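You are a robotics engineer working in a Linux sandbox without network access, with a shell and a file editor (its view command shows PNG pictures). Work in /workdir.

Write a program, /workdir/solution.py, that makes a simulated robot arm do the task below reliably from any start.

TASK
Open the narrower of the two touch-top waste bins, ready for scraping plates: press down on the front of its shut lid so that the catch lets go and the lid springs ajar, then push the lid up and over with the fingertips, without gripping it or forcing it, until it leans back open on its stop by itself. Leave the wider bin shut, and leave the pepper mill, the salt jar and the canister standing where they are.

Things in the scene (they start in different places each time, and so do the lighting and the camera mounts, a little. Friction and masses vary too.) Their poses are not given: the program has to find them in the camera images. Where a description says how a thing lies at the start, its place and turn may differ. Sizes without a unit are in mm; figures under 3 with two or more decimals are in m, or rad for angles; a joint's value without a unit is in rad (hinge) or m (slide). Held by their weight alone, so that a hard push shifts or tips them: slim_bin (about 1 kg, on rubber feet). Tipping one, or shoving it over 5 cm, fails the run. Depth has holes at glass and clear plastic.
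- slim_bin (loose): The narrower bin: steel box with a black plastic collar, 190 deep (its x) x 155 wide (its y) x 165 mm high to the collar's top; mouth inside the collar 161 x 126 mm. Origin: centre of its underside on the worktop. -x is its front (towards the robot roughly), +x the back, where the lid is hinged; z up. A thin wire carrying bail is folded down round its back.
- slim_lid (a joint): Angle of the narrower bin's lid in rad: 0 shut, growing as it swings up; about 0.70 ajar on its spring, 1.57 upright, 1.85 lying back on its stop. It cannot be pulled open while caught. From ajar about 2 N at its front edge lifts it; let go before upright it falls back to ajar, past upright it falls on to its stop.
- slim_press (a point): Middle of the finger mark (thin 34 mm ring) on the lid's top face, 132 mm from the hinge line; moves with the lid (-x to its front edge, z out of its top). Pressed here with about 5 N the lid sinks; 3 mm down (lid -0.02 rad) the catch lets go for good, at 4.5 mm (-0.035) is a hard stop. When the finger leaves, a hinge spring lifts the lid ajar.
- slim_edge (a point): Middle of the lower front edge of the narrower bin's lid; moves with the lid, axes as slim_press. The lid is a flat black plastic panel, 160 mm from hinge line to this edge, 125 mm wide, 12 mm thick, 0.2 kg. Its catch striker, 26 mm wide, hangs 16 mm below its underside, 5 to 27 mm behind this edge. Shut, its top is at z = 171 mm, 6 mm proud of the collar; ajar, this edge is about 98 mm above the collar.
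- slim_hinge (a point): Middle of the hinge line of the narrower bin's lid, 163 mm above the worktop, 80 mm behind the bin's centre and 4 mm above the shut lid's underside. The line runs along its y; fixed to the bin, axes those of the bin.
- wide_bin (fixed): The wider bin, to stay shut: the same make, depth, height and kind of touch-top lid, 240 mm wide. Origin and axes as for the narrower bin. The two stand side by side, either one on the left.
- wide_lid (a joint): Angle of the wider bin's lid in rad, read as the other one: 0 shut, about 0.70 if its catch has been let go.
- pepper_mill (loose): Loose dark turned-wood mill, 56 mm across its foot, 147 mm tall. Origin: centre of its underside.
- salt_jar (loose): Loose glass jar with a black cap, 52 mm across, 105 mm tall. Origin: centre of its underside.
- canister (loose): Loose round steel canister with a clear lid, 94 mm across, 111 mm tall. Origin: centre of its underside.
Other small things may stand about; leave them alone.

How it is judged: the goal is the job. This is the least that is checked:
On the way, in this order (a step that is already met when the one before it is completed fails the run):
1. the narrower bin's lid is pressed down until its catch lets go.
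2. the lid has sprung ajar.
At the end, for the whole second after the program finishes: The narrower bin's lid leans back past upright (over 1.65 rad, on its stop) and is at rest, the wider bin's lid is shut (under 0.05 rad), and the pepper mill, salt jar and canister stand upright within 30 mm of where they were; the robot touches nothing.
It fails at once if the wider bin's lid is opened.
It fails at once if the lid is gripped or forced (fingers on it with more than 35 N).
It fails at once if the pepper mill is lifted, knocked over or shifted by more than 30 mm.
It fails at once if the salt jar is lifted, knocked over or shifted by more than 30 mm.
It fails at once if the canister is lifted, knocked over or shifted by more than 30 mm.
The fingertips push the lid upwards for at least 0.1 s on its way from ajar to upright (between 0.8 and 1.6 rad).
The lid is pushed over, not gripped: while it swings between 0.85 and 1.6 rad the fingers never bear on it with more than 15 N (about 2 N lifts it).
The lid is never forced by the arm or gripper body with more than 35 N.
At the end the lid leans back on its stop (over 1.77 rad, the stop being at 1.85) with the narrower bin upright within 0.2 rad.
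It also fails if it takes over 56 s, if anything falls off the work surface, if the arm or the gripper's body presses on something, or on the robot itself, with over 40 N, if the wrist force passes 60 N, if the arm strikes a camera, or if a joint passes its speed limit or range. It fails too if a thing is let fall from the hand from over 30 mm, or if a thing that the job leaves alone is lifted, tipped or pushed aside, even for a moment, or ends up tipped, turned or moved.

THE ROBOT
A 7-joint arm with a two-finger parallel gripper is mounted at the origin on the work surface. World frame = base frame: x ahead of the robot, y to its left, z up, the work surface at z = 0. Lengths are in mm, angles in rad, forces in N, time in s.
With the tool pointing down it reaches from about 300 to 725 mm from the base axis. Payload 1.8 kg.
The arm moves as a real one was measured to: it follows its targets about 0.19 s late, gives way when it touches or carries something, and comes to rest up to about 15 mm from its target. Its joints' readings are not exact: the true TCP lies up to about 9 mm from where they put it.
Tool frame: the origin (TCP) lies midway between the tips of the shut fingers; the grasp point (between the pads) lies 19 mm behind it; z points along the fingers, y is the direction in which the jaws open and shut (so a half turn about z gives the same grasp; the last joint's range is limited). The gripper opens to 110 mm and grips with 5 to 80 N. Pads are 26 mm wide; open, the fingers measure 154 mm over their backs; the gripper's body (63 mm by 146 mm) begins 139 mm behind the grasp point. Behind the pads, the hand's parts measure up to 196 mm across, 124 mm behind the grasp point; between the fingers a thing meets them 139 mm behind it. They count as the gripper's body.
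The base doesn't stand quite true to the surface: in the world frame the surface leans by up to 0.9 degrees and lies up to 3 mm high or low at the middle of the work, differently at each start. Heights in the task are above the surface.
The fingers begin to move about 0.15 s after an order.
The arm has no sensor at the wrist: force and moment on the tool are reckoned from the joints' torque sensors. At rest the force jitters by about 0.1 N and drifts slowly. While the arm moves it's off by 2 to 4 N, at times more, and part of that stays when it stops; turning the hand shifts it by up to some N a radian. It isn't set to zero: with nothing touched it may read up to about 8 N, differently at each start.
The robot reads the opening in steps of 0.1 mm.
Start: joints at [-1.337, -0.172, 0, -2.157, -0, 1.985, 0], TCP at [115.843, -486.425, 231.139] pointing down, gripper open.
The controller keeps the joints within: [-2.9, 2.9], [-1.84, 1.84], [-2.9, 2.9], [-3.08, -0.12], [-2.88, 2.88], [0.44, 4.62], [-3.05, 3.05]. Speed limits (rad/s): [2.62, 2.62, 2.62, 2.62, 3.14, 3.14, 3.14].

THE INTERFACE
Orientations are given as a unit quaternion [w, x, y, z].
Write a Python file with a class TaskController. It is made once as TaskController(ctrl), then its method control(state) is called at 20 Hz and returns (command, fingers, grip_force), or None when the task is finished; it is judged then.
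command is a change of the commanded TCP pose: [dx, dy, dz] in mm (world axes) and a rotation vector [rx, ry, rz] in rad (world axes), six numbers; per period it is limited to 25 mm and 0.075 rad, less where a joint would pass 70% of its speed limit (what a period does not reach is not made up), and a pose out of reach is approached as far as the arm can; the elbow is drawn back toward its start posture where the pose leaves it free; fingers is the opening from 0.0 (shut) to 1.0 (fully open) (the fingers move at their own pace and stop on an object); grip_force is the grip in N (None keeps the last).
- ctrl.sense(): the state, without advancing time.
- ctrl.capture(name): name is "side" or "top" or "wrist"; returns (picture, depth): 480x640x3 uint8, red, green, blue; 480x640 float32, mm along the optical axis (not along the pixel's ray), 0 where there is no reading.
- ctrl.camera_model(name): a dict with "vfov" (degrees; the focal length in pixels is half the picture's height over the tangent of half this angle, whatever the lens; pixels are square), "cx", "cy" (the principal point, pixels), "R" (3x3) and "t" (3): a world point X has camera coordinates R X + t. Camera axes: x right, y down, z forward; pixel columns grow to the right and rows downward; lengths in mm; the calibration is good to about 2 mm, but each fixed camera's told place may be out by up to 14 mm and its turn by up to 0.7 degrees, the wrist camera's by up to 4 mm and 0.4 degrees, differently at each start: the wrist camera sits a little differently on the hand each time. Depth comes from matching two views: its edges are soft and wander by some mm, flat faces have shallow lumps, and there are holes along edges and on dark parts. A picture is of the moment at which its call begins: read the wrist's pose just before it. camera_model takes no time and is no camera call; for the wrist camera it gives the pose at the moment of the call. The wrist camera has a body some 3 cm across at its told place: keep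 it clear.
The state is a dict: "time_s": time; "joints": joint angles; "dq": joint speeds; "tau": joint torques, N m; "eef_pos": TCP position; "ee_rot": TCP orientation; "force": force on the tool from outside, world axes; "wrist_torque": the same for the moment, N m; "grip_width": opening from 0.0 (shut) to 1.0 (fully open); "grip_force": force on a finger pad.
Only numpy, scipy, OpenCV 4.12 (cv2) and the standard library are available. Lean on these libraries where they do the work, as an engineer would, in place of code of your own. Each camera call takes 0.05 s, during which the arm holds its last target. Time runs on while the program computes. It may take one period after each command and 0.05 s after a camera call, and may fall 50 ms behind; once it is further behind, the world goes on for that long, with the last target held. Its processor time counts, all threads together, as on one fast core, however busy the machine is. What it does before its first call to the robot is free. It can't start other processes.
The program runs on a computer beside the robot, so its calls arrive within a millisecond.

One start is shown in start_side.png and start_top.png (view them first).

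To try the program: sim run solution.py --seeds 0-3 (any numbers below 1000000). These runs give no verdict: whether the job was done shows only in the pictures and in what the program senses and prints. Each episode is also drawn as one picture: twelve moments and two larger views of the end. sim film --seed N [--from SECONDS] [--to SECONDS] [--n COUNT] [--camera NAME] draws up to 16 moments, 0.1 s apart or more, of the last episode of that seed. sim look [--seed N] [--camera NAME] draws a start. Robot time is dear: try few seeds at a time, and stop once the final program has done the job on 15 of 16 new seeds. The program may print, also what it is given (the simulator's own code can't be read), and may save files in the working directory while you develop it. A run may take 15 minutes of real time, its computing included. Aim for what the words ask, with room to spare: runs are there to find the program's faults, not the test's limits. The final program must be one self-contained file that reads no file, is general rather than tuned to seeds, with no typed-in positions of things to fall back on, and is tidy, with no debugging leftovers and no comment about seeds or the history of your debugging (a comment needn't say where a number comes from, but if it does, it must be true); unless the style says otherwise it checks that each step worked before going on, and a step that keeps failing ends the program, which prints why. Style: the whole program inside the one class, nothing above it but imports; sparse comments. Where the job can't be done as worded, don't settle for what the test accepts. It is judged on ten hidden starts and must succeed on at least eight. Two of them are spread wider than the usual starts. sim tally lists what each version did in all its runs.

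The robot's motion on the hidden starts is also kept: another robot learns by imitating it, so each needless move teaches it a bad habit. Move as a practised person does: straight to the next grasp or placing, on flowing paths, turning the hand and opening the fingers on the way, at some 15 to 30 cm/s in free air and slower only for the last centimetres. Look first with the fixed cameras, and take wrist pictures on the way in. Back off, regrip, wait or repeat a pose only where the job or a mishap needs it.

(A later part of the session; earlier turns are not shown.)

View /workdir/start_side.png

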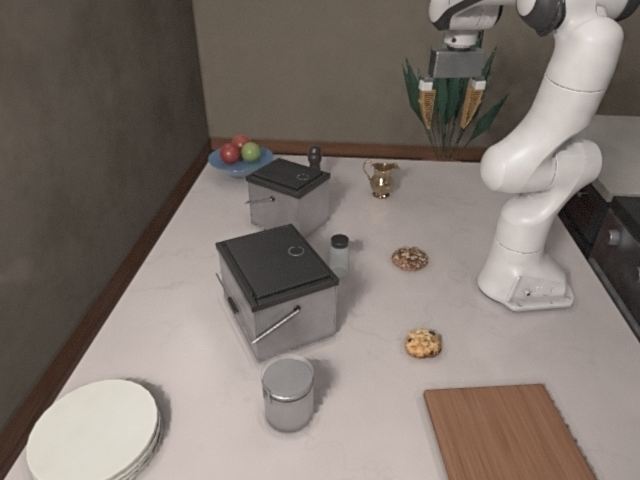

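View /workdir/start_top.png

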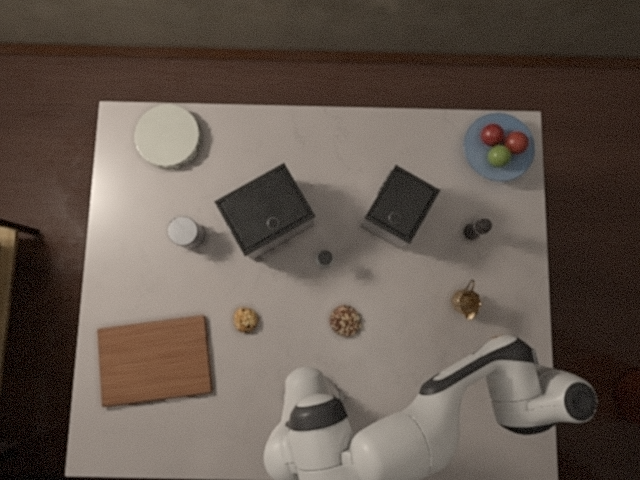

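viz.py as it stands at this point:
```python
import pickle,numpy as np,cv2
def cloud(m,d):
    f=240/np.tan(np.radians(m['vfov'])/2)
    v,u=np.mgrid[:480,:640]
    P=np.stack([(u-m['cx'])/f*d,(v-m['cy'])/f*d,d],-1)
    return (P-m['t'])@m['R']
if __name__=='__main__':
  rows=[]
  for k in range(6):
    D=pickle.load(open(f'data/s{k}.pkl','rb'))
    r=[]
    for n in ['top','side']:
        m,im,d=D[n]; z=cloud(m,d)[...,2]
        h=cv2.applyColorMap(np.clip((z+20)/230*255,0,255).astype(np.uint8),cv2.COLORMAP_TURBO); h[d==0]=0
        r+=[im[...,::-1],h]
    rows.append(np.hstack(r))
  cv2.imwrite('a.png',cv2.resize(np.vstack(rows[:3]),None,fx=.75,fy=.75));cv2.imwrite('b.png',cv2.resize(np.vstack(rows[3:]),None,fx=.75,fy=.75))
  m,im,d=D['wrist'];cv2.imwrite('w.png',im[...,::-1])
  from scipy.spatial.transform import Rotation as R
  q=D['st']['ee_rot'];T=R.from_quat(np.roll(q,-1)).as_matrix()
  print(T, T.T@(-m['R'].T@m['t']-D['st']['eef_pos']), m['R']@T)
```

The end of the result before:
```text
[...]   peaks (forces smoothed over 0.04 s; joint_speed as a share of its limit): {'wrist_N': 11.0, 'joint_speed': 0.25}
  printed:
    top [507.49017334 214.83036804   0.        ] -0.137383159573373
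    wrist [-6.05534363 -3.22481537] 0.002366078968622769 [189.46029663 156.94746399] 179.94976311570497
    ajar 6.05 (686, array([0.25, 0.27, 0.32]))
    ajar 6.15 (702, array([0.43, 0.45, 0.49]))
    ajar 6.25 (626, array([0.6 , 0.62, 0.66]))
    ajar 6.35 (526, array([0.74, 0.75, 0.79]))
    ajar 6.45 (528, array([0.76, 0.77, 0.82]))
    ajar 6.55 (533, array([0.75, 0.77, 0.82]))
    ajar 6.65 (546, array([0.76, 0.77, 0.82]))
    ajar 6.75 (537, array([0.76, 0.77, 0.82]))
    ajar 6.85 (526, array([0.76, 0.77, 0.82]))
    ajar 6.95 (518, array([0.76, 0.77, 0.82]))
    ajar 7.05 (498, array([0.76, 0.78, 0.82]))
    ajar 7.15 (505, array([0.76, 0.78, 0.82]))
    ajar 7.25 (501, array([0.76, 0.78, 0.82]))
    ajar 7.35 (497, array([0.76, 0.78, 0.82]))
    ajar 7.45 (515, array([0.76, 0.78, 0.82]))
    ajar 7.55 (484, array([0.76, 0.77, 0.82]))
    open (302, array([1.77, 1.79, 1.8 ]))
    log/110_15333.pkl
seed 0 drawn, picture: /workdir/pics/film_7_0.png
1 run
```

View /workdir/pics/film_7_0.png

```bash
cd /workdir; cat > show.py <<'E'
import pickle,sys,numpy as np,cv2
from viz import cloud
from scipy.spatial.transform import Rotation as Ro
np.set_printoptions(precision=1,suppress=True,linewidth=200)
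D=pickle.load(open(sys.argv[1],'rb'));B=Ro.from_euler('z',D['yaw']).as_matrix();o=D['origin']
t0=float(sys.argv[2]) if len(sys.argv)>2 else 0
for l in D['log']:
    s=l['st']
    if s['time_s']<t0: continue
    R=Ro.from_quat(np.roll(s['ee_rot'],-1)).as_matrix()
    print('%.2f %-8s'%(s['time_s'],l['ph'][:8]),(l['ref'][:3]-o)@B,(s['eef_pos']-o)@B,'off',l['off']@B,'F',s['force']@B,'tilt %.2f %.2f q4 %.2f'%(l['ref'][4],np.arccos(-R[2,2]),s['joints'][3]))
W=[p for p in D['pics'] if p[0]=='wrist']
W=[W[i] for i in sorted({0,1,min(7,len(W)-2),len(W)-1})]
I=[]
for n,st,m,im,d in W:
    z=cloud(m,d)[...,2]
    h=cv2.applyColorMap(np.clip((z-130)/200*255,0,255).astype(np.uint8),cv2.COLORMAP_TURBO); h[d==0]=0
    I.append(np.vstack([im[...,::-1],h]))
cv2.imwrite('a.png',cv2.resize(np.hstack(I),None,fx=.78,fy=.78))
E
python3 show.py log/110_15333.pkl
```

View /workdir/a.png

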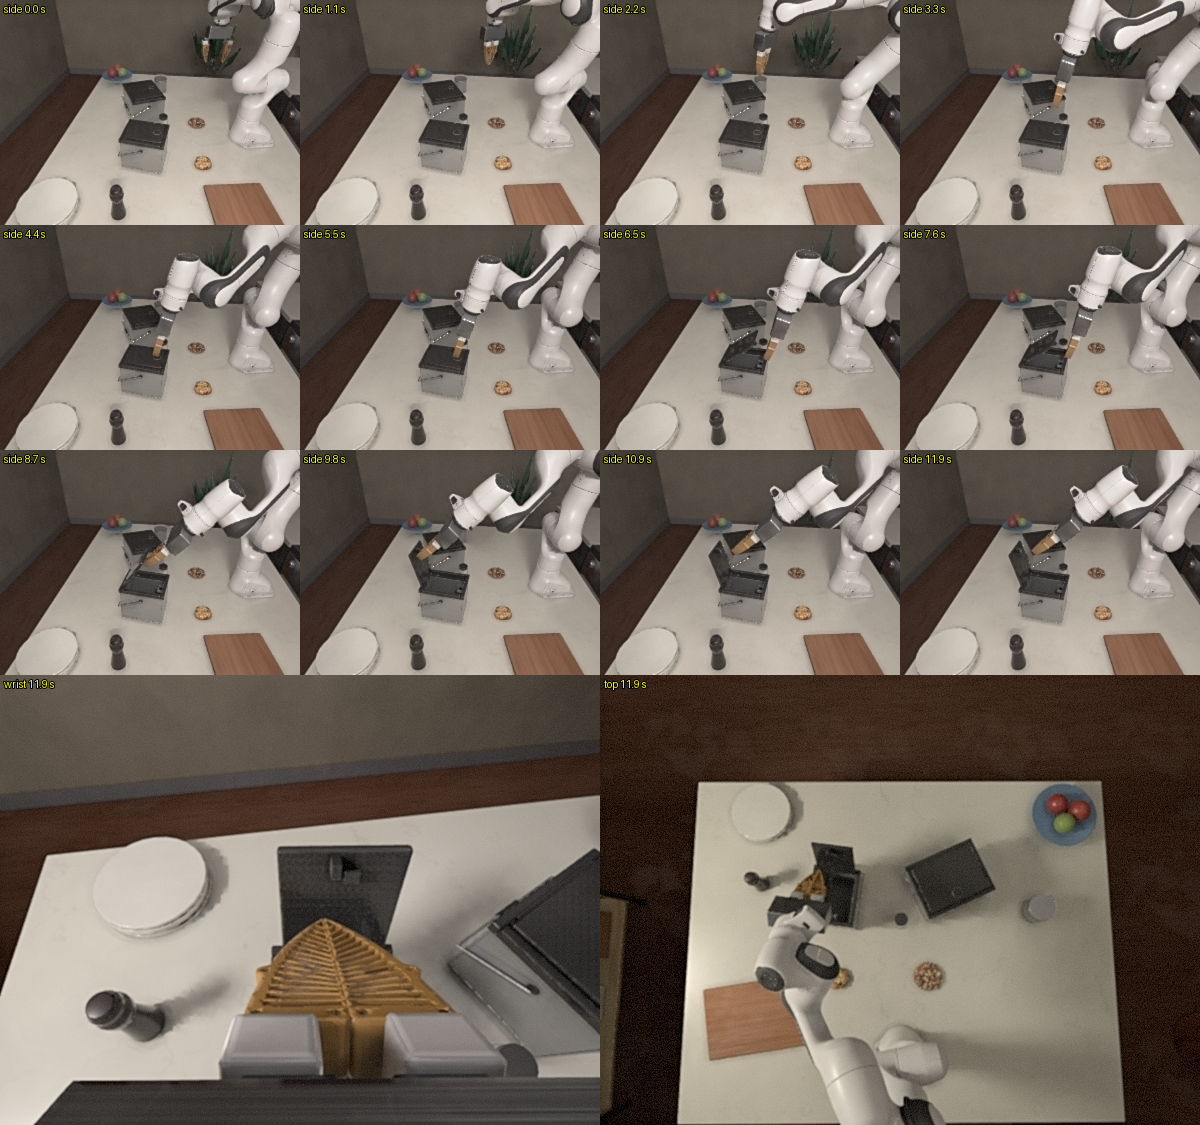

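```text
0.00 approach [-283.9 -742.4  223.5] [-287.3 -744.9  223.1] off [0. 0. 0.] F [ 1.8  2.7 -4. ] tilt 0.00 0.00 q4 -2.16
0.10 approach [-280.5 -740.   223.9] [-287.3 -744.9  223.1] off [-0.  0. -0.] F [ 1.8  2.6 -3.9] tilt 0.00 0.00 q4 -2.16
0.15 approach [-276.8 -737.3  224.4] [-287.3 -744.8  223.1] off [-0.  0. -0.] F [ 1.3  2.6 -3.8] tilt 0.00 0.00 q4 -2.16
0.20 approach [-271.  -733.   225.1] [-286.8 -744.7  223.1] off [0. 0. 0.] F [ 0.2  2.2 -4.2] tilt 0.01 0.00 q4 -2.16
0.25 approach [-264.3 -728.   225.9] [-285.6 -744.2  223.1] off [0.2 0.3 0.1] F [ 0.   1.6 -4.5] tilt 0.01 0.00 q4 -2.16
0.30 approach [-256.6 -722.1  226.9] [-283.3 -743.3  223.1] off [0.6 0.6 0.2] F [-0.9  0.  -3.9] tilt 0.01 0.00 q4 -2.16
0.35 approach [-247.7 -715.3  228.1] [-279.8 -741.9  223.1] off [1.  1.2 0.3] F [-1.2  1.  -4.1] tilt 0.02 0.00 q4 -2.16
0.40 approach [-237.6 -707.3  229.4] [-274.9 -739.9  223.4] off [1.5 2.  0.5] F [-0.3  1.2 -3.9] tilt 0.02 0.00 q4 -2.16
0.45 approach [-226.8 -698.5  230.9] [-268.6 -737.   223.9] off [2.1 3.  0.7] F [-1.2  0.8 -5.2] tilt 0.03 0.01 q4 -2.16
0.50 approach [-215.8 -689.4  232.4] [-261.  -732.8  224.7] off [2.7 4.2 1. ] F [-0.4  0.8 -5.2] tilt 0.03 0.01 q4 -2.16
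0.55 approach [-205.  -680.1  233.9] [-252.  -727.3  225.7] off [3.4 5.6 1.2] F [-1.1  1.2 -4.8] tilt 0.04 0.01 q4 -2.16
0.60 approach [-194.3 -670.6  235.5] [-241.6 -720.2  226.9] off [4.  7.  1.5] F [-0.3  0.6 -5.1] tilt 0.04 0.01 q4 -2.17
0.65 approach [-183.8 -661.   237. ] [-230.  -711.5  228.5] off [4.5 8.5 1.8] F [-0.6  2.  -3.7] tilt 0.05 0.01 q4 -2.18
0.70 approach [-173.4 -651.1  238.6] [-217.6 -701.7  230.3] off [4.9 9.9 2. ] F [-0.9  1.5 -5.4] tilt 0.06 0.02 q4 -2.19
0.75 approach [-163.2 -641.1  240.2] [-205.  -690.8  232.3] off [ 5.1 11.2  2.2] F [-0.4  2.4 -4.9] tilt 0.06 0.02 q4 -2.20
0.80 approach [-153.2 -631.   241.7] [-192.4 -679.2  234.6] off [ 5.1 12.2  2.3] F [-0.2  2.3 -4.8] tilt 0.07 0.03 q4 -2.20
0.85 approach [-143.4 -620.6  243.3] [-180.2 -667.2  236.8] off [ 5.  13.   2.4] F [ 0.9  1.8 -4.4] tilt 0.07 0.03 q4 -2.21
0.90 approach [-133.8 -610.   245. ] [-168.5 -654.9  239.1] off [ 4.7 13.6  2.4] F [ 0.   2.9 -5.3] tilt 0.08 0.04 q4 -2.22
0.95 approach [-124.4 -599.3  246.6] [-157.6 -642.6  241.4] off [ 4.3 14.   2.3] F [-0.6  1.8 -4.4] tilt 0.08 0.04 q4 -2.23
1.00 approach [-115.3 -588.4  248.2] [-147.4 -630.4  243.5] off [ 3.9 14.1  2.1] F [-1.   2.5 -5.3] tilt 0.09 0.05 q4 -2.24
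1.05 approach [-106.4 -577.2  249.9] [-137.8 -618.4  245.5] off [ 3.6 14.1  1.9] F [-0.8  2.2 -5.6] tilt 0.09 0.05 q4 -2.25
1.10 approach [ -97.7 -565.9  251.5] [-128.8 -606.5  247.4] off [ 3.3 14.   1.7] F [-1.1  2.2 -5.2] tilt 0.10 0.05 q4 -2.26
1.15 approach [ -89.4 -554.3  253.2] [-120.3 -594.8  249.1] off [ 3.  13.7  1.5] F [-1.   1.6 -5.2] tilt 0.10 0.06 q4 -2.26
1.20 approach [ -81.3 -542.6  254.8] [-112.1 -583.2  250.7] off [ 2.9 13.4  1.3] F [-0.8  2.7 -5.4] tilt 0.11 0.06 q4 -2.27
1.25 approach [ -73.5 -530.6  256.5] [-104.1 -571.9  252.3] off [ 2.8 13.1  1.1] F [-1.8  0.8 -4. ] tilt 0.11 0.07 q4 -2.28
1.30 approach [ -66.  -518.5  258.2] [ -96.1 -560.7  253.8] off [ 2.8 12.8  0.9] F [-2.8  1.7 -4.3] tilt 0.12 0.07 q4 -2.28
1.35 approach [ -58.9 -506.1  259.8] [ -88.2 -549.4  255.2] off [ 2.9 12.6  0.7] F [-2.2  0.6 -5.1] tilt 0.13 0.08 q4 -2.28
1.40 approach [ -52.1 -493.6  261.5] [ -80.4 -538.1  256.5] off [ 2.9 12.4  0.6] F [-2.3  3.2 -5.9] tilt 0.13 0.08 q4 -2.29
1.45 approach [ -45.7 -480.8  263.1] [ -72.7 -526.6  257.9] off [ 3.  12.2  0.5] F [-2.   1.1 -5.4] tilt 0.14 0.09 q4 -2.29
1.50 approach [ -39.6 -467.9  264.8] [ -65.2 -514.9  259.2] off [ 3.1 12.1  0.4] F [-2.7  2.6 -5.3] tilt 0.14 0.09 q4 -2.29
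1.55 approach [ -33.9 -454.8  266.4] [ -57.8 -502.9  260.5] off [ 3.1 12.   0.4] F [-2.7  1.3 -5.8] tilt 0.15 0.10 q4 -2.30
1.60 approach [ -28.6 -441.6  268. ] [ -50.8 -490.7  261.9] off [ 3.1 12.   0.4] F [-2.2  2.4 -6.3] tilt 0.15 0.11 q4 -2.30
1.65 approach [ -23.7 -428.1  269.6] [ -44.  -478.2  263.3] off [ 3.1 12.   0.4] F [-1.1  2.3 -6.9] tilt 0.16 0.11 q4 -2.30
1.70 approach [ -19.3 -414.6  271.1] [ -37.6 -465.5  264.8] off [ 3.  12.   0.4] F [-3.7  0.1 -5.3] tilt 0.16 0.12 q4 -2.30
1.75 approach [ -15.2 -400.9  272.7] [ -31.5 -452.5  266.3] off [ 2.8 12.   0.5] F [-2.6  1.7 -6.9] tilt 0.17 0.12 q4 -2.30
1.80 approach [ -11.5 -387.1  274.2] [ -25.9 -439.3  267.8] off [ 2.7 12.1  0.5] F [-2.3 -0.3 -5.5] tilt 0.17 0.13 q4 -2.30
1.85 approach [  -8.2 -373.2  275.6] [ -20.6 -425.9  269.4] off [ 2.4 12.1  0.5] F [-2.5  0.4 -5.5] tilt 0.18 0.13 q4 -2.30
1.90 approach [  -5.3 -359.2  277. ] [ -15.9 -412.3  271. ] off [ 2.2 12.2  0.6] F [-2.5 -0.1 -5.6] tilt 0.18 0.13 q4 -2.30
1.95 approach [  -2.8 -345.1  278.4] [ -11.6 -398.6  272.6] off [ 1.9 12.2  0.6] F [-2.7  1.9 -6.1] tilt 0.18 0.14 q4 -2.30
2.00 approach [  -0.7 -331.   279.7] [  -7.7 -384.7  274.2] off [ 1.6 12.3  0.7] F [-4.1  0.8 -6.9] tilt 0.19 0.14 q4 -2.30
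2.05 approach [   1.1 -316.8  281. ] [  -4.3 -370.7  275.8] off [ 1.2 12.3  0.7] F [-2.5  0.  -5.8] tilt 0.19 0.15 q4 -2.30
2.10 approach [   2.6 -302.6  282.2] [  -1.4 -356.6  277.3] off [ 0.9 12.3  0.7] F [-4.  -0.  -6.4] tilt 0.20 0.15 q4 -2.30
2.15 approach [   3.7 -288.3  283.3] [   1.1 -342.5  278.8] off [ 0.5 12.3  0.7] F [-3.8  1.  -5.9] tilt 0.20 0.16 q4 -2.30
2.20 approach [   4.5 -274.   284.3] [   3.2 -328.2  280.2] off [ 0.2 12.3  0.6] F [-4.6  1.2 -5.6] tilt 0.20 0.16 q4 -2.30
2.25 approach [   4.9 -259.7  285.3] [   4.8 -314.   281.6] off [-0.1 12.3  0.6] F [-4.3 -0.3 -5.1] tilt 0.21 0.17 q4 -2.30
2.30 approach [   5.1 -245.3  286.2] [   6.1 -299.6  282.9] off [-0.5 12.3  0.6] F [-4.4  1.  -5.8] tilt 0.21 0.17 q4 -2.30
2.35 approach [   4.9 -231.   286.9] [   7.  -285.3  284.1] off [-0.8 12.3  0.5] F [-3.  -1.3 -7.1] tilt 0.22 0.18 q4 -2.30
2.40 approach [   4.4 -216.6  287.6] [   7.6 -271.   285.2] off [-1.1 12.3  0.4] F [-4.   0.3 -6.4] tilt 0.22 0.18 q4 -2.30
2.45 approach [   3.6 -202.3  288.1] [   7.8 -256.6  286.2] off [-1.4 12.3  0.4] F [-3.9  0.2 -5.4] tilt 0.22 0.18 q4 -2.30
2.50 approach [   2.5 -188.   288.4] [   7.7 -242.3  287. ] off [-1.7 12.3  0.3] F [-3.4 -0.7 -6.8] tilt 0.23 0.19 q4 -2.30
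2.55 approach [   1.1 -173.7  288.7] [   7.2 -228.   287.5] off [-1.9 12.3  0.2] F [-3.2 -0.6 -5.5] tilt 0.23 0.19 q4 -2.30
2.60 approach [  -0.6 -159.5  288.7] [   6.3 -213.8  288. ] off [-2.1 12.3  0.2] F [-3.8 -0.6 -6.5] tilt 0.23 0.20 q4 -2.30
2.65 approach [  -2.6 -145.2  288.5] [   5.2 -199.6  288.2] off [-2.3 12.3  0.2] F [-3.7 -0.8 -6.3] tilt 0.23 0.20 q4 -2.30
2.70 approach [  -4.9 -131.1  288.1] [   3.7 -185.5  288.2] off [-2.4 12.3  0.2] F [-4.4 -1.2 -6.8] tilt 0.24 0.20 q4 -2.30
2.75 approach [  -7.4 -116.9  287.4] [   1.9 -171.5  288. ] off [-2.6 12.4  0.3] F [-4.3 -1.3 -5.1] tilt 0.24 0.21 q4 -2.30
2.80 approach [ -10.2 -102.9  286.3] [  -0.2 -157.4  287.6] off [-2.6 12.5  0.4] F [-3.7 -1.7 -5.9] tilt 0.24 0.21 q4 -2.30
2.85 approach [-13.2 -88.9 284.8] [  -2.6 -143.5  287.1] off [-2.7 12.6  0.5] F [-4.1 -2.  -6. ] tilt 0.25 0.22 q4 -2.30
2.90 approach [-16.4 -75.1 282.8] [  -5.4 -129.5  286.6] off [-2.7 12.7  0.7] F [-3.2 -0.8 -5.8] tilt 0.25 0.22 q4 -2.30
2.95 approach [-19.7 -61.4 280.1] [  -8.6 -115.7  286. ] off [-2.6 12.9  0.8] F [-3.8 -0.8 -4.6] tilt 0.25 0.22 q4 -2.30
3.00 approach [-23.  -48.4 276.6] [ -12.  -102.   285.4] off [-2.5 13.1  0.8] F [-3.6 -1.2 -6.6] tilt 0.25 0.23 q4 -2.30
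3.05 approach [-27.6 -37.2 274.3] [-15.7 -88.3 284.6] off [-2.3 13.3  0.8] F [-2.  -1.  -6.6] tilt 0.25 0.23 q4 -2.30
3.15 approach [-31.5 -27.2 270.2] [-23.5 -60.8 282. ] off [-2.  13.5  0.6] F [-4.7 -0.5 -6.4] tilt 0.26 0.24 q4 -2.30
3.20 approach [-34.6 -18.7 264.4] [-27.4 -48.9 280. ] off [-1.6 13.6  0.2] F [-5.3 -0.1 -5.9] tilt 0.26 0.24 q4 -2.30
3.25 approach [-37.1 -11.9 257.2] [-31.  -38.8 278. ] off [-1.1 13.3 -0.1] F [-4.4 -1.  -4.9] tilt 0.26 0.25 q4 -2.30
3.30 approach [-38.9  -7.2 249.2] [-34.2 -29.4 275.9] off [-0.5 12.8 -0.3] F [-5.5 -1.  -6.6] tilt 0.26 0.25 q4 -2.30
3.35 approach [-40.1  -4.  240.9] [-36.8 -20.4 273.5] off [-0.  12.3 -0.8] F [-5.2 -2.  -5. ] tilt 0.26 0.25 q4 -2.30
3.40 approach [-40.9  -2.1 232.8] [-38.7 -11.9 270.4] off [ 0.3 11.7 -1.5] F [-6.2 -0.6 -4.5] tilt 0.26 0.25 q4 -2.30
3.45 approach [-41.4  -1.  225.2] [-40.   -4.3 266.1] off [ 0.6 11.  -2.6] F [-6.  -0.3 -3.4] tilt 0.26 0.25 q4 -2.31
3.50 approach [-41.7  -0.4 218.2] [-40.8   1.9 260.4] off [ 0.7 10.2 -3.9] F [-5.9  0.9 -3.9] tilt 0.26 0.25 q4 -2.31
3.55 approach [-41.9  -0.1 211.8] [-41.4   6.5 253.1] off [ 0.9  9.2 -5.2] F [-6.1  0.6 -4.9] tilt 0.26 0.25 q4 -2.32
3.60 approach [-42.    0.  206.2] [-41.7   9.3 244.7] off [ 0.9  8.1 -6.6] F [-5.3 -0.8 -5.8] tilt 0.26 0.25 q4 -2.34
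3.65 approach [-42.1   0.1 201.2] [-41.7  10.7 235.6] off [ 1.   6.9 -7.8] F [-5.1  0.3 -5.5] tilt 0.26 0.25 q4 -2.35
3.70 approach [-42.2   0.1 197. ] [-41.6  11.  226.1] off [ 0.9  5.8 -8.7] F [-4.8  0.1 -5.7] tilt 0.26 0.25 q4 -2.37
3.75 approach [-42.2   0.1 193.4] [-41.5  10.5 216.7] off [ 0.9  4.7 -9.3] F [-5.3  0.4 -7.1] tilt 0.26 0.25 q4 -2.38
3.80 approach [-42.3   0.  190.6] [-41.5   9.6 207.9] off [ 0.8  3.8 -9.6] F [-4.9 -1.1 -5.4] tilt 0.26 0.25 q4 -2.40
3.85 approach [-42.3   0.  188.5] [-41.6   8.3 200. ] off [ 0.8  2.9 -9.5] F [-5.5 -1.4 -5. ] tilt 0.26 0.25 q4 -2.41
3.90 press    [-42.3   0.  187.2] [-41.8   6.9 193.2] off [ 0.7  2.3 -9.5] F [-4.7 -0.6 -6. ] tilt 0.26 0.24 q4 -2.42
3.95 press    [-42.3   0.  186. ] [-41.9   5.4 187.7] off [ 0.7  1.7 -9.5] F [-5.7 -0.5 -5.8] tilt 0.26 0.24 q4 -2.43
4.00 press    [-42.3   0.  184.7] [-42.1   4.1 183.3] off [ 0.7  1.3 -9.5] F [-5.8  0.4 -5.4] tilt 0.26 0.24 q4 -2.44
4.05 press    [-42.3   0.  183.5] [-42.2   3.  180.2] off [ 0.7  1.  -9.5] F [-5.3  0.7 -6.1] tilt 0.26 0.24 q4 -2.45
4.10 press    [-42.3   0.  182.2] [-42.3   2.1 178.2] off [ 0.7  0.8 -9.5] F [-5.1  0.2 -5.7] tilt 0.26 0.24 q4 -2.45
4.15 press    [-42.3   0.  181. ] [-42.3   1.4 176.9] off [ 0.7  0.7 -9.5] F [-4.7  0.6 -5.2] tilt 0.26 0.24 q4 -2.45
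4.20 press    [-42.3   0.  179.7] [-42.2   1.  176.1] off [ 0.7  0.6 -9.5] F [-4.8  0.7 -5.2] tilt 0.26 0.24 q4 -2.46
4.25 press    [-42.3   0.  178.5] [-42.1   0.7 175.6] off [ 0.7  0.5 -9.5] F [-3.8  0.3 -4.9] tilt 0.26 0.24 q4 -2.46
4.30 press    [-42.3   0.  177.2] [-42.1   0.5 175.1] off [ 0.7  0.5 -9.5] F [-3.8  0.2 -5.8] tilt 0.26 0.24 q4 -2.46
4.35 press    [-42.3   0.  176. ] [-42.1   0.4 174.5] off [ 0.7  0.4 -9.5] F [-4.7 -0.4 -6.3] tilt 0.26 0.24 q4 -2.46
4.40 press    [-42.3   0.  174.7] [-42.    0.3 173.8] off [ 0.6  0.4 -9.5] F [-5.2 -0.4 -5.7] tilt 0.26 0.24 q4 -2.46
4.45 press    [-42.3   0.  173.5] [-42.    0.4 173.1] off [ 0.6  0.4 -9.5] F [-4.9 -0.4 -5.5] tilt 0.26 0.24 q4 -2.46
4.50 press    [-42.3   0.  172.2] [-42.    0.5 172.4] off [ 0.6  0.3 -9.5] F [-4.9 -0.8 -3.8] tilt 0.26 0.24 q4 -2.47
4.55 press    [-42.3   0.  171. ] [-41.9   0.6 171.8] off [ 0.5  0.3 -9.5] F [-5.8 -1.  -1.7] tilt 0.26 0.25 q4 -2.47
4.60 press    [-42.3   0.  169.7] [-41.8   0.6 171.7] off [ 0.5  0.2 -9.5] F [-6.3 -1.1 -1.1] tilt 0.26 0.25 q4 -2.47
4.65 press    [-42.3   0.  168.5] [-41.8   0.6 171.7] off [ 0.4  0.2 -9.5] F [-6.6 -1.2 -1. ] tilt 0.26 0.25 q4 -2.47
4.70 press    [-42.3   0.  167.2] [-41.8   0.6 171.7] off [ 0.4  0.1 -9.5] F [-6.8 -1.  -0.4] tilt 0.26 0.25 q4 -2.47
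4.75 press    [-42.3   0.  166. ] [-41.8   0.7 171.5] off [ 0.3  0.  -9.5] F [-6.9 -1.5  0.1] tilt 0.26 0.25 q4 -2.47
4.80 press    [-42.3   0.  164.7] [-41.8   0.7 171.2] off [ 0.3 -0.  -9.5] F [-7.5 -1.3  0.5] tilt 0.26 0.25 q4 -2.47
4.85 press    [-42.3   0.  163.5] [-41.8   0.7 170.9] off [ 0.2 -0.1 -9.5] F [-7.3 -1.6  0.5] tilt 0.26 0.25 q4 -2.47
4.90 press    [-42.3   0.  162.2] [-41.8   0.7 170.3] off [ 0.2 -0.2 -9.5] F [-7.5 -1.2  0.4] tilt 0.26 0.25 q4 -2.48
4.95 press    [-42.3   0.  161. ] [-41.9   0.8 169.6] off [ 0.2 -0.2 -9.5] F [-7.5 -0.9 -0.1] tilt 0.26 0.25 q4 -2.48
5.00 press    [-42.3   0.  159.7] [-41.9   0.8 168.7] off [ 0.1 -0.3 -9.5] F [-8.1 -1.2  0. ] tilt 0.26 0.25 q4 -2.48
5.05 press    [-42.3   0.  158.5] [-41.9   0.8 167.6] off [ 0.1 -0.4 -9.5] F [-8.  -1.4  2.1] tilt 0.26 0.25 q4 -2.48
5.10 let_spri [-42.3   0.  159.6] [-41.8   0.9 167.2] off [ 0.1 -0.4 -9.5] F [-9.9 -2.2  5.7] tilt 0.26 0.26 q4 -2.48
5.15 let_spri [-42.6   0.1 162.1] [-41.8   0.9 167.4] off [ 0.1 -0.4 -9.5] F [-9.6 -2.4  4.3] tilt 0.26 0.26 q4 -2.48
5.20 let_spri [-43.6   0.5 165.9] [-41.9   0.9 167.4] off [ 0.1 -0.4 -9.5] F [-9.3 -2.3  3.9] tilt 0.26 0.26 q4 -2.48
5.25 let_spri [-46.1   1.3 170.6] [-41.9   0.9 167.5] off [ 0.1 -0.4 -9.5] F [-8.9 -2.6  3.6] tilt 0.26 0.26 q4 -2.48
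5.30 let_spri [-50.6   2.9 175.5] [-41.9   1.  167.8] off [ 0.1 -0.4 -9.5] F [-7.8 -2.1  1.5] tilt 0.26 0.26 q4 -2.48
5.35 let_spri [-56.5   5.1 180.1] [-41.9   1.2 168.1] off [ 0.1 -0.4 -9.5] F [-7.2 -2.3 -0.3] tilt 0.26 0.26 q4 -2.48
5.40 let_spri [-62.9   7.8 183.9] [-42.1   1.5 168.4] off [ 0.1 -0.4 -9.5] F [-5.7 -2.9 -2.4] tilt 0.26 0.26 q4 -2.49
5.45 let_spri [-69.4  10.7 187.1] [-42.4   2.2 168.7] off [ 0.1 -0.4 -9.5] F [-4.  -3.4 -3.4] tilt 0.26 0.26 q4 -2.49
5.50 let_spri [-75.8  13.8 190.1] [-43.2   3.7 169.2] off [ 0.1 -0.4 -9.5] F [-3.4 -3.1 -5.8] tilt 0.26 0.26 q4 -2.49
5.55 let_spri [-81.6  17.  192.8] [-45.1   6.4 169.8] off [ 0.1 -0.4 -9.5] F [-2.8 -2.2 -5.4] tilt 0.26 0.26 q4 -2.49
5.60 let_spri [-86.5  20.1 195.3] [-48.5   9.9 170.8] off [ 0.1 -0.4 -9.5] F [-3.7 -1.7 -5.6] tilt 0.26 0.26 q4 -2.49
5.65 let_spri [-90.7  23.2 197.6] [-53.2  13.7 172.4] off [ 0.1 -0.4 -9.5] F [-3.6 -2.2 -6. ] tilt 0.26 0.26 q4 -2.49
5.70 let_spri [-93.9  26.1 199.9] [-58.8  17.8 174.5] off [ 0.1 -0.4 -9.5] F [-3.  -2.2 -7.3] tilt 0.26 0.26 q4 -2.49
5.75 let_spri [-96.2  28.8 202.1] [-64.7  22.  177.2] off [ 0.1 -0.4 -9.5] F [-3.4 -0.6 -5.4] tilt 0.26 0.26 q4 -2.49
5.80 let_spri [-97.7  31.2 204.1] [-70.5  25.9 180.3] off [ 0.1 -0.4 -9.5] F [-5.  -0.4 -6.5] tilt 0.26 0.26 q4 -2.49
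5.85 let_spri [-98.5  33.2 205.9] [-75.9  29.4 183.5] off [ 0.1 -0.4 -9.5] F [-4.   0.  -6.4] tilt 0.26 0.26 q4 -2.49
5.90 let_spri [-98.9  34.6 207.3] [-80.6  32.5 186.7] off [ 0.1 -0.4 -9.5] F [-4.7 -2.1 -5.6] tilt 0.26 0.26 q4 -2.49
5.95 let_spri [-99.   35.6 208.2] [-84.5  35.  189.5] off [ 0.1 -0.4 -9.5] F [-3.9 -1.5 -6.4] tilt 0.26 0.26 q4 -2.49
6.00 let_spri [-99.   36.  208.6] [-87.6  37.1 191.9] off [ 0.1 -0.4 -9.5] F [-4.3  0.  -6.1] tilt 0.26 0.27 q4 -2.49
6.05          [-99.   36.  208.6] [-90.   38.7 193.8] off [-0.8 -0.9 -8.3] F [-5.3 -0.3 -6.3] tilt 0.26 0.27 q4 -2.49
6.15          [-99.   36.  208.6] [-93.   40.6 195.7] off [-1.4 -1.4 -7. ] F [-4.2  0.  -7. ] tilt 0.26 0.27 q4 -2.49
6.25          [-99.   36.  208.6] [-93.9  41.  196.1] off [-1.9 -1.9 -5.8] F [-3.7 -0.7 -7.4] tilt 0.26 0.27 q4 -2.49
6.35          [-99.   36.  208.6] [-94.   40.3 196.2] off [-2.4 -2.3 -4.5] F [-3.4 -0.  -6.9] tilt 0.26 0.26 q4 -2.49
6.45          [-99.   36.  208.6] [-94.2  39.6 196.4] off [-2.9 -2.7 -3.3] F [-3.6 -0.1 -6.6] tilt 0.26 0.26 q4 -2.49
6.55          [-99.   36.  208.6] [-94.7  39.2 197. ] off [-3.3 -3.  -2.2] F [-4.  -0.4 -6.5] tilt 0.26 0.26 q4 -2.49
6.65          [-99.   36.  208.6] [-95.5  39.  197.9] off [-3.6 -3.3 -1.1] F [-4.1 -0.1 -6.6] tilt 0.26 0.26 q4 -2.49
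6.75          [-99.   36.  208.6] [-96.3  38.8 199.1] off [-3.9 -3.6 -0.1] F [-4.4  0.6 -6.6] tilt 0.26 0.26 q4 -2.49
6.85          [-99.   36.  208.6] [-97.1  38.7 200.4] off [-4.1 -3.9  0.7] F [-4.8  0.4 -7.4] tilt 0.26 0.26 q4 -2.48
6.95          [-99.   36.  208.6] [-97.7  38.5 201.6] off [-4.2 -4.1  1.4] F [-5.3  0.2 -6.4] tilt 0.26 0.26 q4 -2.48
7.05          [-99.   36.  208.6] [-98.3  38.4 202.6] off [-4.3 -4.4  2. ] F [-5.2 -0.4 -7. ] tilt 0.26 0.26 q4 -2.48
7.15          [-99.   36.  208.6] [-98.7  38.3 203.4] off [-4.3 -4.6  2.5] F [-5.5 -0.  -6.6] tilt 0.26 0.26 q4 -2.48
7.25          [-99.   36.  208.6] [-98.9  38.1 204.1] off [-4.3 -4.8  3. ] F [-4.7  0.3 -7.4] tilt 0.26 0.26 q4 -2.48
7.35          [-99.   36.  208.6] [-99.   37.9 204.7] off [-4.3 -5.   3.4] F [-4.5 -0.  -7. ] tilt 0.26 0.26 q4 -2.48
7.45          [-99.   36.  208.6] [-99.1  37.6 205.2] off [-4.3 -5.2  3.7] F [-4.1 -0.7 -7.5] tilt 0.26 0.26 q4 -2.48
7.55          [-99.   36.  208.6] [-99.1  37.4 205.6] off [-4.3 -5.3  4. ] F [-4.   0.1 -7.1] tilt 0.26 0.26 q4 -2.48
7.65 push_ove [-96.6  36.  209.2] [-99.1  37.3 206. ] off [-4.3 -5.4  4.3] F [-3.6  0.2 -7.3] tilt 0.27 0.26 q4 -2.48
7.70 push_ove [-93.7  36.  209.9] [-99.1  37.2 206.2] off [-4.3 -5.5  4.5] F [-3.6  0.4 -7.4] tilt 0.29 0.26 q4 -2.48
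7.75 push_ove [-89.3  36.  211.1] [-99.   37.1 206.4] off [-4.3 -5.6  4.7] F [-3.5  0.6 -7.6] tilt 0.32 0.26 q4 -2.48
7.80 push_ove [-83.4  36.  212.7] [-98.4  36.6 206.8] off [-4.3 -5.7  4.9] F [-3.7  0.7 -7.4] tilt 0.36 0.26 q4 -2.48
7.85 push_ove [-76.5  36.  214.9] [-97.2  35.7 207.6] off [-4.2 -5.7  5.1] F [-3.7  0.2 -6.7] tilt 0.40 0.26 q4 -2.48
7.90 push_ove [-69.6  36.  217.4] [-95.2  34.3 208.9] off [-3.9 -5.5  5.2] F [-4.7  0.2 -6.9] tilt 0.44 0.27 q4 -2.48
7.95 push_ove [-62.8  36.  220.3] [-91.2  33.7 211.2] off [-3.6 -5.3  5.2] F [-6.  -1.  -6.4] tilt 0.49 0.29 q4 -2.48
8.00 push_ove [-56.3  36.  223.7] [-85.3  34.3 214.2] off [-3.3 -5.1  5.1] F [-5.3 -0.9 -5.6] tilt 0.53 0.32 q4 -2.49
8.05 push_ove [-50.1  36.  227.7] [-78.7  35.8 217.3] off [-2.9 -5.1  4.9] F [-3.9  0.1 -6.2] tilt 0.57 0.35 q4 -2.50
8.10 push_ove [-44.4  36.  232.4] [-72.2  37.5 220.2] off [-2.5 -5.2  4.7] F [-4.3  0.1 -6.7] tilt 0.60 0.39 q4 -2.51
8.15 push_ove [-39.4  36.  237.8] [-66.   39.  222.8] off [-2.1 -5.5  4.6] F [-4.9 -0.9 -6.8] tilt 0.63 0.43 q4 -2.52
8.20 push_ove [-34.6  36.  243.4] [-60.2  40.2 225.4] off [-1.6 -6.   4.5] F [-5.2 -0.9 -6.7] tilt 0.66 0.47 q4 -2.54
8.25 push_ove [-29.6  36.  248.8] [-54.8  40.7 228. ] off [-1.  -6.4  4.5] F [-6.  -1.5 -7.2] tilt 0.68 0.51 q4 -2.55
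8.30 push_ove [-24.4  36.  254. ] [-49.8  40.7 231. ] off [-0.4 -6.9  4.8] F [-5.4 -0.4 -7.8] tilt 0.71 0.54 q4 -2.56
8.35 push_ove [-18.9  36.  258.9] [-44.9  40.2 234.5] off [ 0.3 -7.3  5.2] F [-4.8 -1.3 -8.7] tilt 0.73 0.57 q4 -2.57
8.40 push_ove [-13.1  36.  263.5] [-40.   39.4 238.6] off [ 0.9 -7.7  5.8] F [-6.7  0.4 -9. ] tilt 0.75 0.60 q4 -2.58
8.45 push_ove [ -7.2  36.  267.9] [-35.   38.8 243.4] off [ 1.6 -7.9  6.5] F [-5.2  0.7 -8.7] tilt 0.76 0.62 q4 -2.59
8.50 push_ove [ -1.   36.  271.9] [-29.7  38.  248.5] off [ 2.2 -8.1  7.1] F [-4.5  1.1 -9.6] tilt 0.77 0.65 q4 -2.59
8.55 push_ove [  5.3  36.  275.7] [-24.1  37.  254. ] off [ 2.8 -8.2  7.7] F [-5.8  1.  -9.3] tilt 0.78 0.68 q4 -2.59
8.60 push_ove [ 11.9  36.  279.1] [-18.3  35.7 259.3] off [ 3.5 -8.2  8.2] F [ -4.4  -0.9 -10. ] tilt 0.78 0.70 q4 -2.59
8.65 push_ove [ 18.6  36.  282.2] [-12.7  33.9 263.8] off [ 4.1 -8.   8.7] F [-5.3 -0.  -8.5] tilt 0.78 0.71 q4 -2.59
8.70 push_ove [ 25.4  36.  284.9] [ -7.2  32.1 268. ] off [ 4.9 -7.6  9.2] F [-5.6  1.5 -9. ] tilt 0.78 0.73 q4 -2.59
8.75 push_ove [ 32.4  36.  287.2] [ -1.7  30.8 272.5] off [ 5.7 -7.1  9.6] F [ -4.1   2.  -11. ] tilt 0.78 0.74 q4 -2.58
8.80 push_ove [ 39.5  36.  289.1] [  3.9  29.3 277.2] off [ 6.7 -6.4  9.8] F [ -4.    1.2 -10.7] tilt 0.78 0.75 q4 -2.58
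8.85 push_ove [ 46.7  36.  290.7] [  9.7  27.9 282. ] off [ 7.7 -5.6  9.9] F [-4.5  1.  -9.8] tilt 0.78 0.76 q4 -2.56
8.90 push_ove [ 53.9  36.  291.9] [ 16.   27.3 286.8] off [ 8.8 -4.7  9.7] F [ -4.5   0.3 -10.4] tilt 0.78 0.76 q4 -2.55
8.95 push_ove [ 60.6  36.  292.6] [ 22.6  27.4 291.4] off [ 9.9 -3.9  9.4] F [-5.6 -0.5 -9.5] tilt 0.78 0.77 q4 -2.53
9.00 push_ove [ 66.5  36.  293. ] [ 29.7  27.7 295.4] off [11.  -3.   8.8] F [-5.2  0.1 -8.5] tilt 0.78 0.77 q4 -2.52
9.05 push_ove [ 71.7  36.  293.2] [ 37.2  28.4 298.9] off [12.1 -2.3  8. ] F [ -5.3   0.3 -10. ] tilt 0.78 0.78 q4 -2.50
9.10 push_ove [ 76.2  36.  293.3] [ 45.   28.9 301.6] off [13.1 -1.6  7. ] F [-4.5  0.2 -9.2] tilt 0.78 0.78 q4 -2.48
9.15 push_ove [ 80.   36.  293.3] [ 53.1  28.7 303.3] off [14.  -0.8  6. ] F [-3.8  1.1 -7.8] tilt 0.78 0.78 q4 -2.46
9.20 push_ove [ 83.   36.  293.3] [ 61.1  28.6 304.3] off [14.6 -0.1  4.8] F [-3.6 -0.5 -6.8] tilt 0.78 0.78 q4 -2.44
9.25 push_ove [ 85.4  36.  293.2] [ 68.7  28.7 304.7] off [15.   0.6  3.7] F [-3.8 -0.3 -6.7] tilt 0.78 0.78 q4 -2.42
9.30 push_ove [ 86.9  36.  293.2] [ 75.8  28.9 304.4] off [15.1  1.4  2.6] F [-2.9 -0.2 -7.1] tilt 0.78 0.78 q4 -2.40
9.35 push_ove [ 88.1  36.  293.2] [ 82.1  29.2 303.5] off [15.   2.   1.6] F [-1.4  0.3 -8.1] tilt 0.78 0.78 q4 -2.39
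9.40 withdraw [ 88.1  36.  293.2] [ 87.5  29.6 302. ] off [14.6  2.7  0.7] F [-3.4 -0.9 -8.4] tilt 0.78 0.78 q4 -2.37
9.45 withdraw [ 88.1  36.  293.2] [ 91.8  30.  299.9] off [14.   3.3  0. ] F [-3.6 -1.2 -8. ] tilt 0.78 0.78 q4 -2.36
9.50 withdraw [ 88.1  36.  293.2] [ 94.9  30.5 297.4] off [13.2  3.8 -0.4] F [-1.9 -0.8 -9.2] tilt 0.78 0.77 q4 -2.35
9.55 withdraw [ 88.1  36.  293.2] [ 97.   31.2 294.8] off [12.3  4.3 -0.6] F [-3.  -1.4 -8.2] tilt 0.78 0.77 q4 -2.35
9.60 withdraw [ 87.1  36.  293.6] [ 98.3  31.9 292.4] off [11.3  4.7 -0.5] F [-3.6 -1.5 -7.8] tilt 0.78 0.77 q4 -2.34
9.65 withdraw [ 84.9  36.  294.7] [ 99.   32.6 290.7] off [10.2  5.1 -0.2] F [-3.5 -2.3 -7.6] tilt 0.78 0.77 q4 -2.34
9.70 withdraw [ 81.3  36.  296.5] [ 99.3  33.  289.5] off [9.  5.3 0.1] F [-2.9 -2.8 -8.1] tilt 0.78 0.76 q4 -2.34
9.75 withdraw [ 76.3  36.  298.9] [ 99.1  33.7 288.8] off [7.9 5.6 0.6] F [-2.9 -3.4 -8.5] tilt 0.78 0.76 q4 -2.34
9.80 withdraw [ 70.1  36.  301.9] [ 98.3  35.1 288.9] off [6.8 5.7 1.1] F [-2.2 -2.8 -7.6] tilt 0.78 0.76 q4 -2.34
9.85 withdraw [ 64.2  36.  304.8] [ 97.1  37.2 289.3] off [5.5 5.6 1.7] F [-1.5 -2.1 -7.6] tilt 0.78 0.76 q4 -2.34
9.90 withdraw [ 59.   36.  307.3] [ 95.6  40.2 290.5] off [3.9 5.1 2.3] F [-2.4 -2.5 -7.9] tilt 0.78 0.77 q4 -2.34
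9.95 withdraw [ 54.4  36.  309.5] [ 93.5  43.7 292.7] off [2.1 4.4 3. ] F [-1.7 -2.6 -8.6] tilt 0.78 0.77 q4 -2.34
10.00 withdraw [ 50.6  36.  311.4] [ 90.4  47.5 295.7] off [-0.1  3.2  3.7] F [-2.5 -2.3 -9.7] tilt 0.78 0.77 q4 -2.34
10.05 withdraw [ 47.3  36.  313. ] [ 86.1  50.4 299. ] off [-2.3  1.8  4.3] F [-2.5  0.5 -8.9] tilt 0.78 0.77 q4 -2.34
10.10 withdraw [ 44.8  36.  314.2] [ 80.9  52.4 302.5] off [-4.6  0.1  4.8] F [-1.2  0.4 -7. ] tilt 0.78 0.78 q4 -2.35
10.15 withdraw [ 43.   36.  315.1] [ 75.   53.5 306.1] off [-6.8 -1.6  5.2] F [-0.8  0.2 -7.9] tilt 0.78 0.78 q4 -2.36
10.20 withdraw [ 41.8  36.  315.7] [ 68.8  53.8 309.7] off [-8.6 -3.4  5.4] F [-2.8 -1.1 -9.8] tilt 0.78 0.78 q4 -2.37
10.25 withdraw [ 41.2  36.  315.9] [ 62.6  53.3 313.2] off [-10.2  -5.1   5.4] F [-2.2 -0.4 -8.5] tilt 0.78 0.78 q4 -2.38
10.30 withdraw [ 41.2  36.  315.9] [ 56.9  52.  316.4] off [-11.5  -6.7   5.2] F [-1.8 -0.1 -8. ] tilt 0.78 0.78 q4 -2.39
10.35 withdraw [ 41.2  36.  315.9] [ 51.7  50.2 319.2] off [-12.4  -8.1   4.8] F [-3.3 -0.7 -7.9] tilt 0.78 0.78 q4 -2.40
10.40 withdraw [ 41.2  36.  315.9] [ 47.5  47.9 321.3] off [-13.   -9.3   4.2] F [-2.7  0.9 -8.3] tilt 0.78 0.79 q4 -2.41
10.45 withdraw [ 41.2  36.  315.9] [ 44.1  45.4 322.9] off [-13.2 -10.3   3.5] F [-3.1  1.1 -8.8] tilt 0.78 0.79 q4 -2.43
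10.50          [ 41.2  36.  315.9] [ 41.6  42.6 323.7] off [-13.2 -10.3   3.5] F [-3.3  0.8 -8.4] tilt 0.78 0.79 q4 -2.44
```

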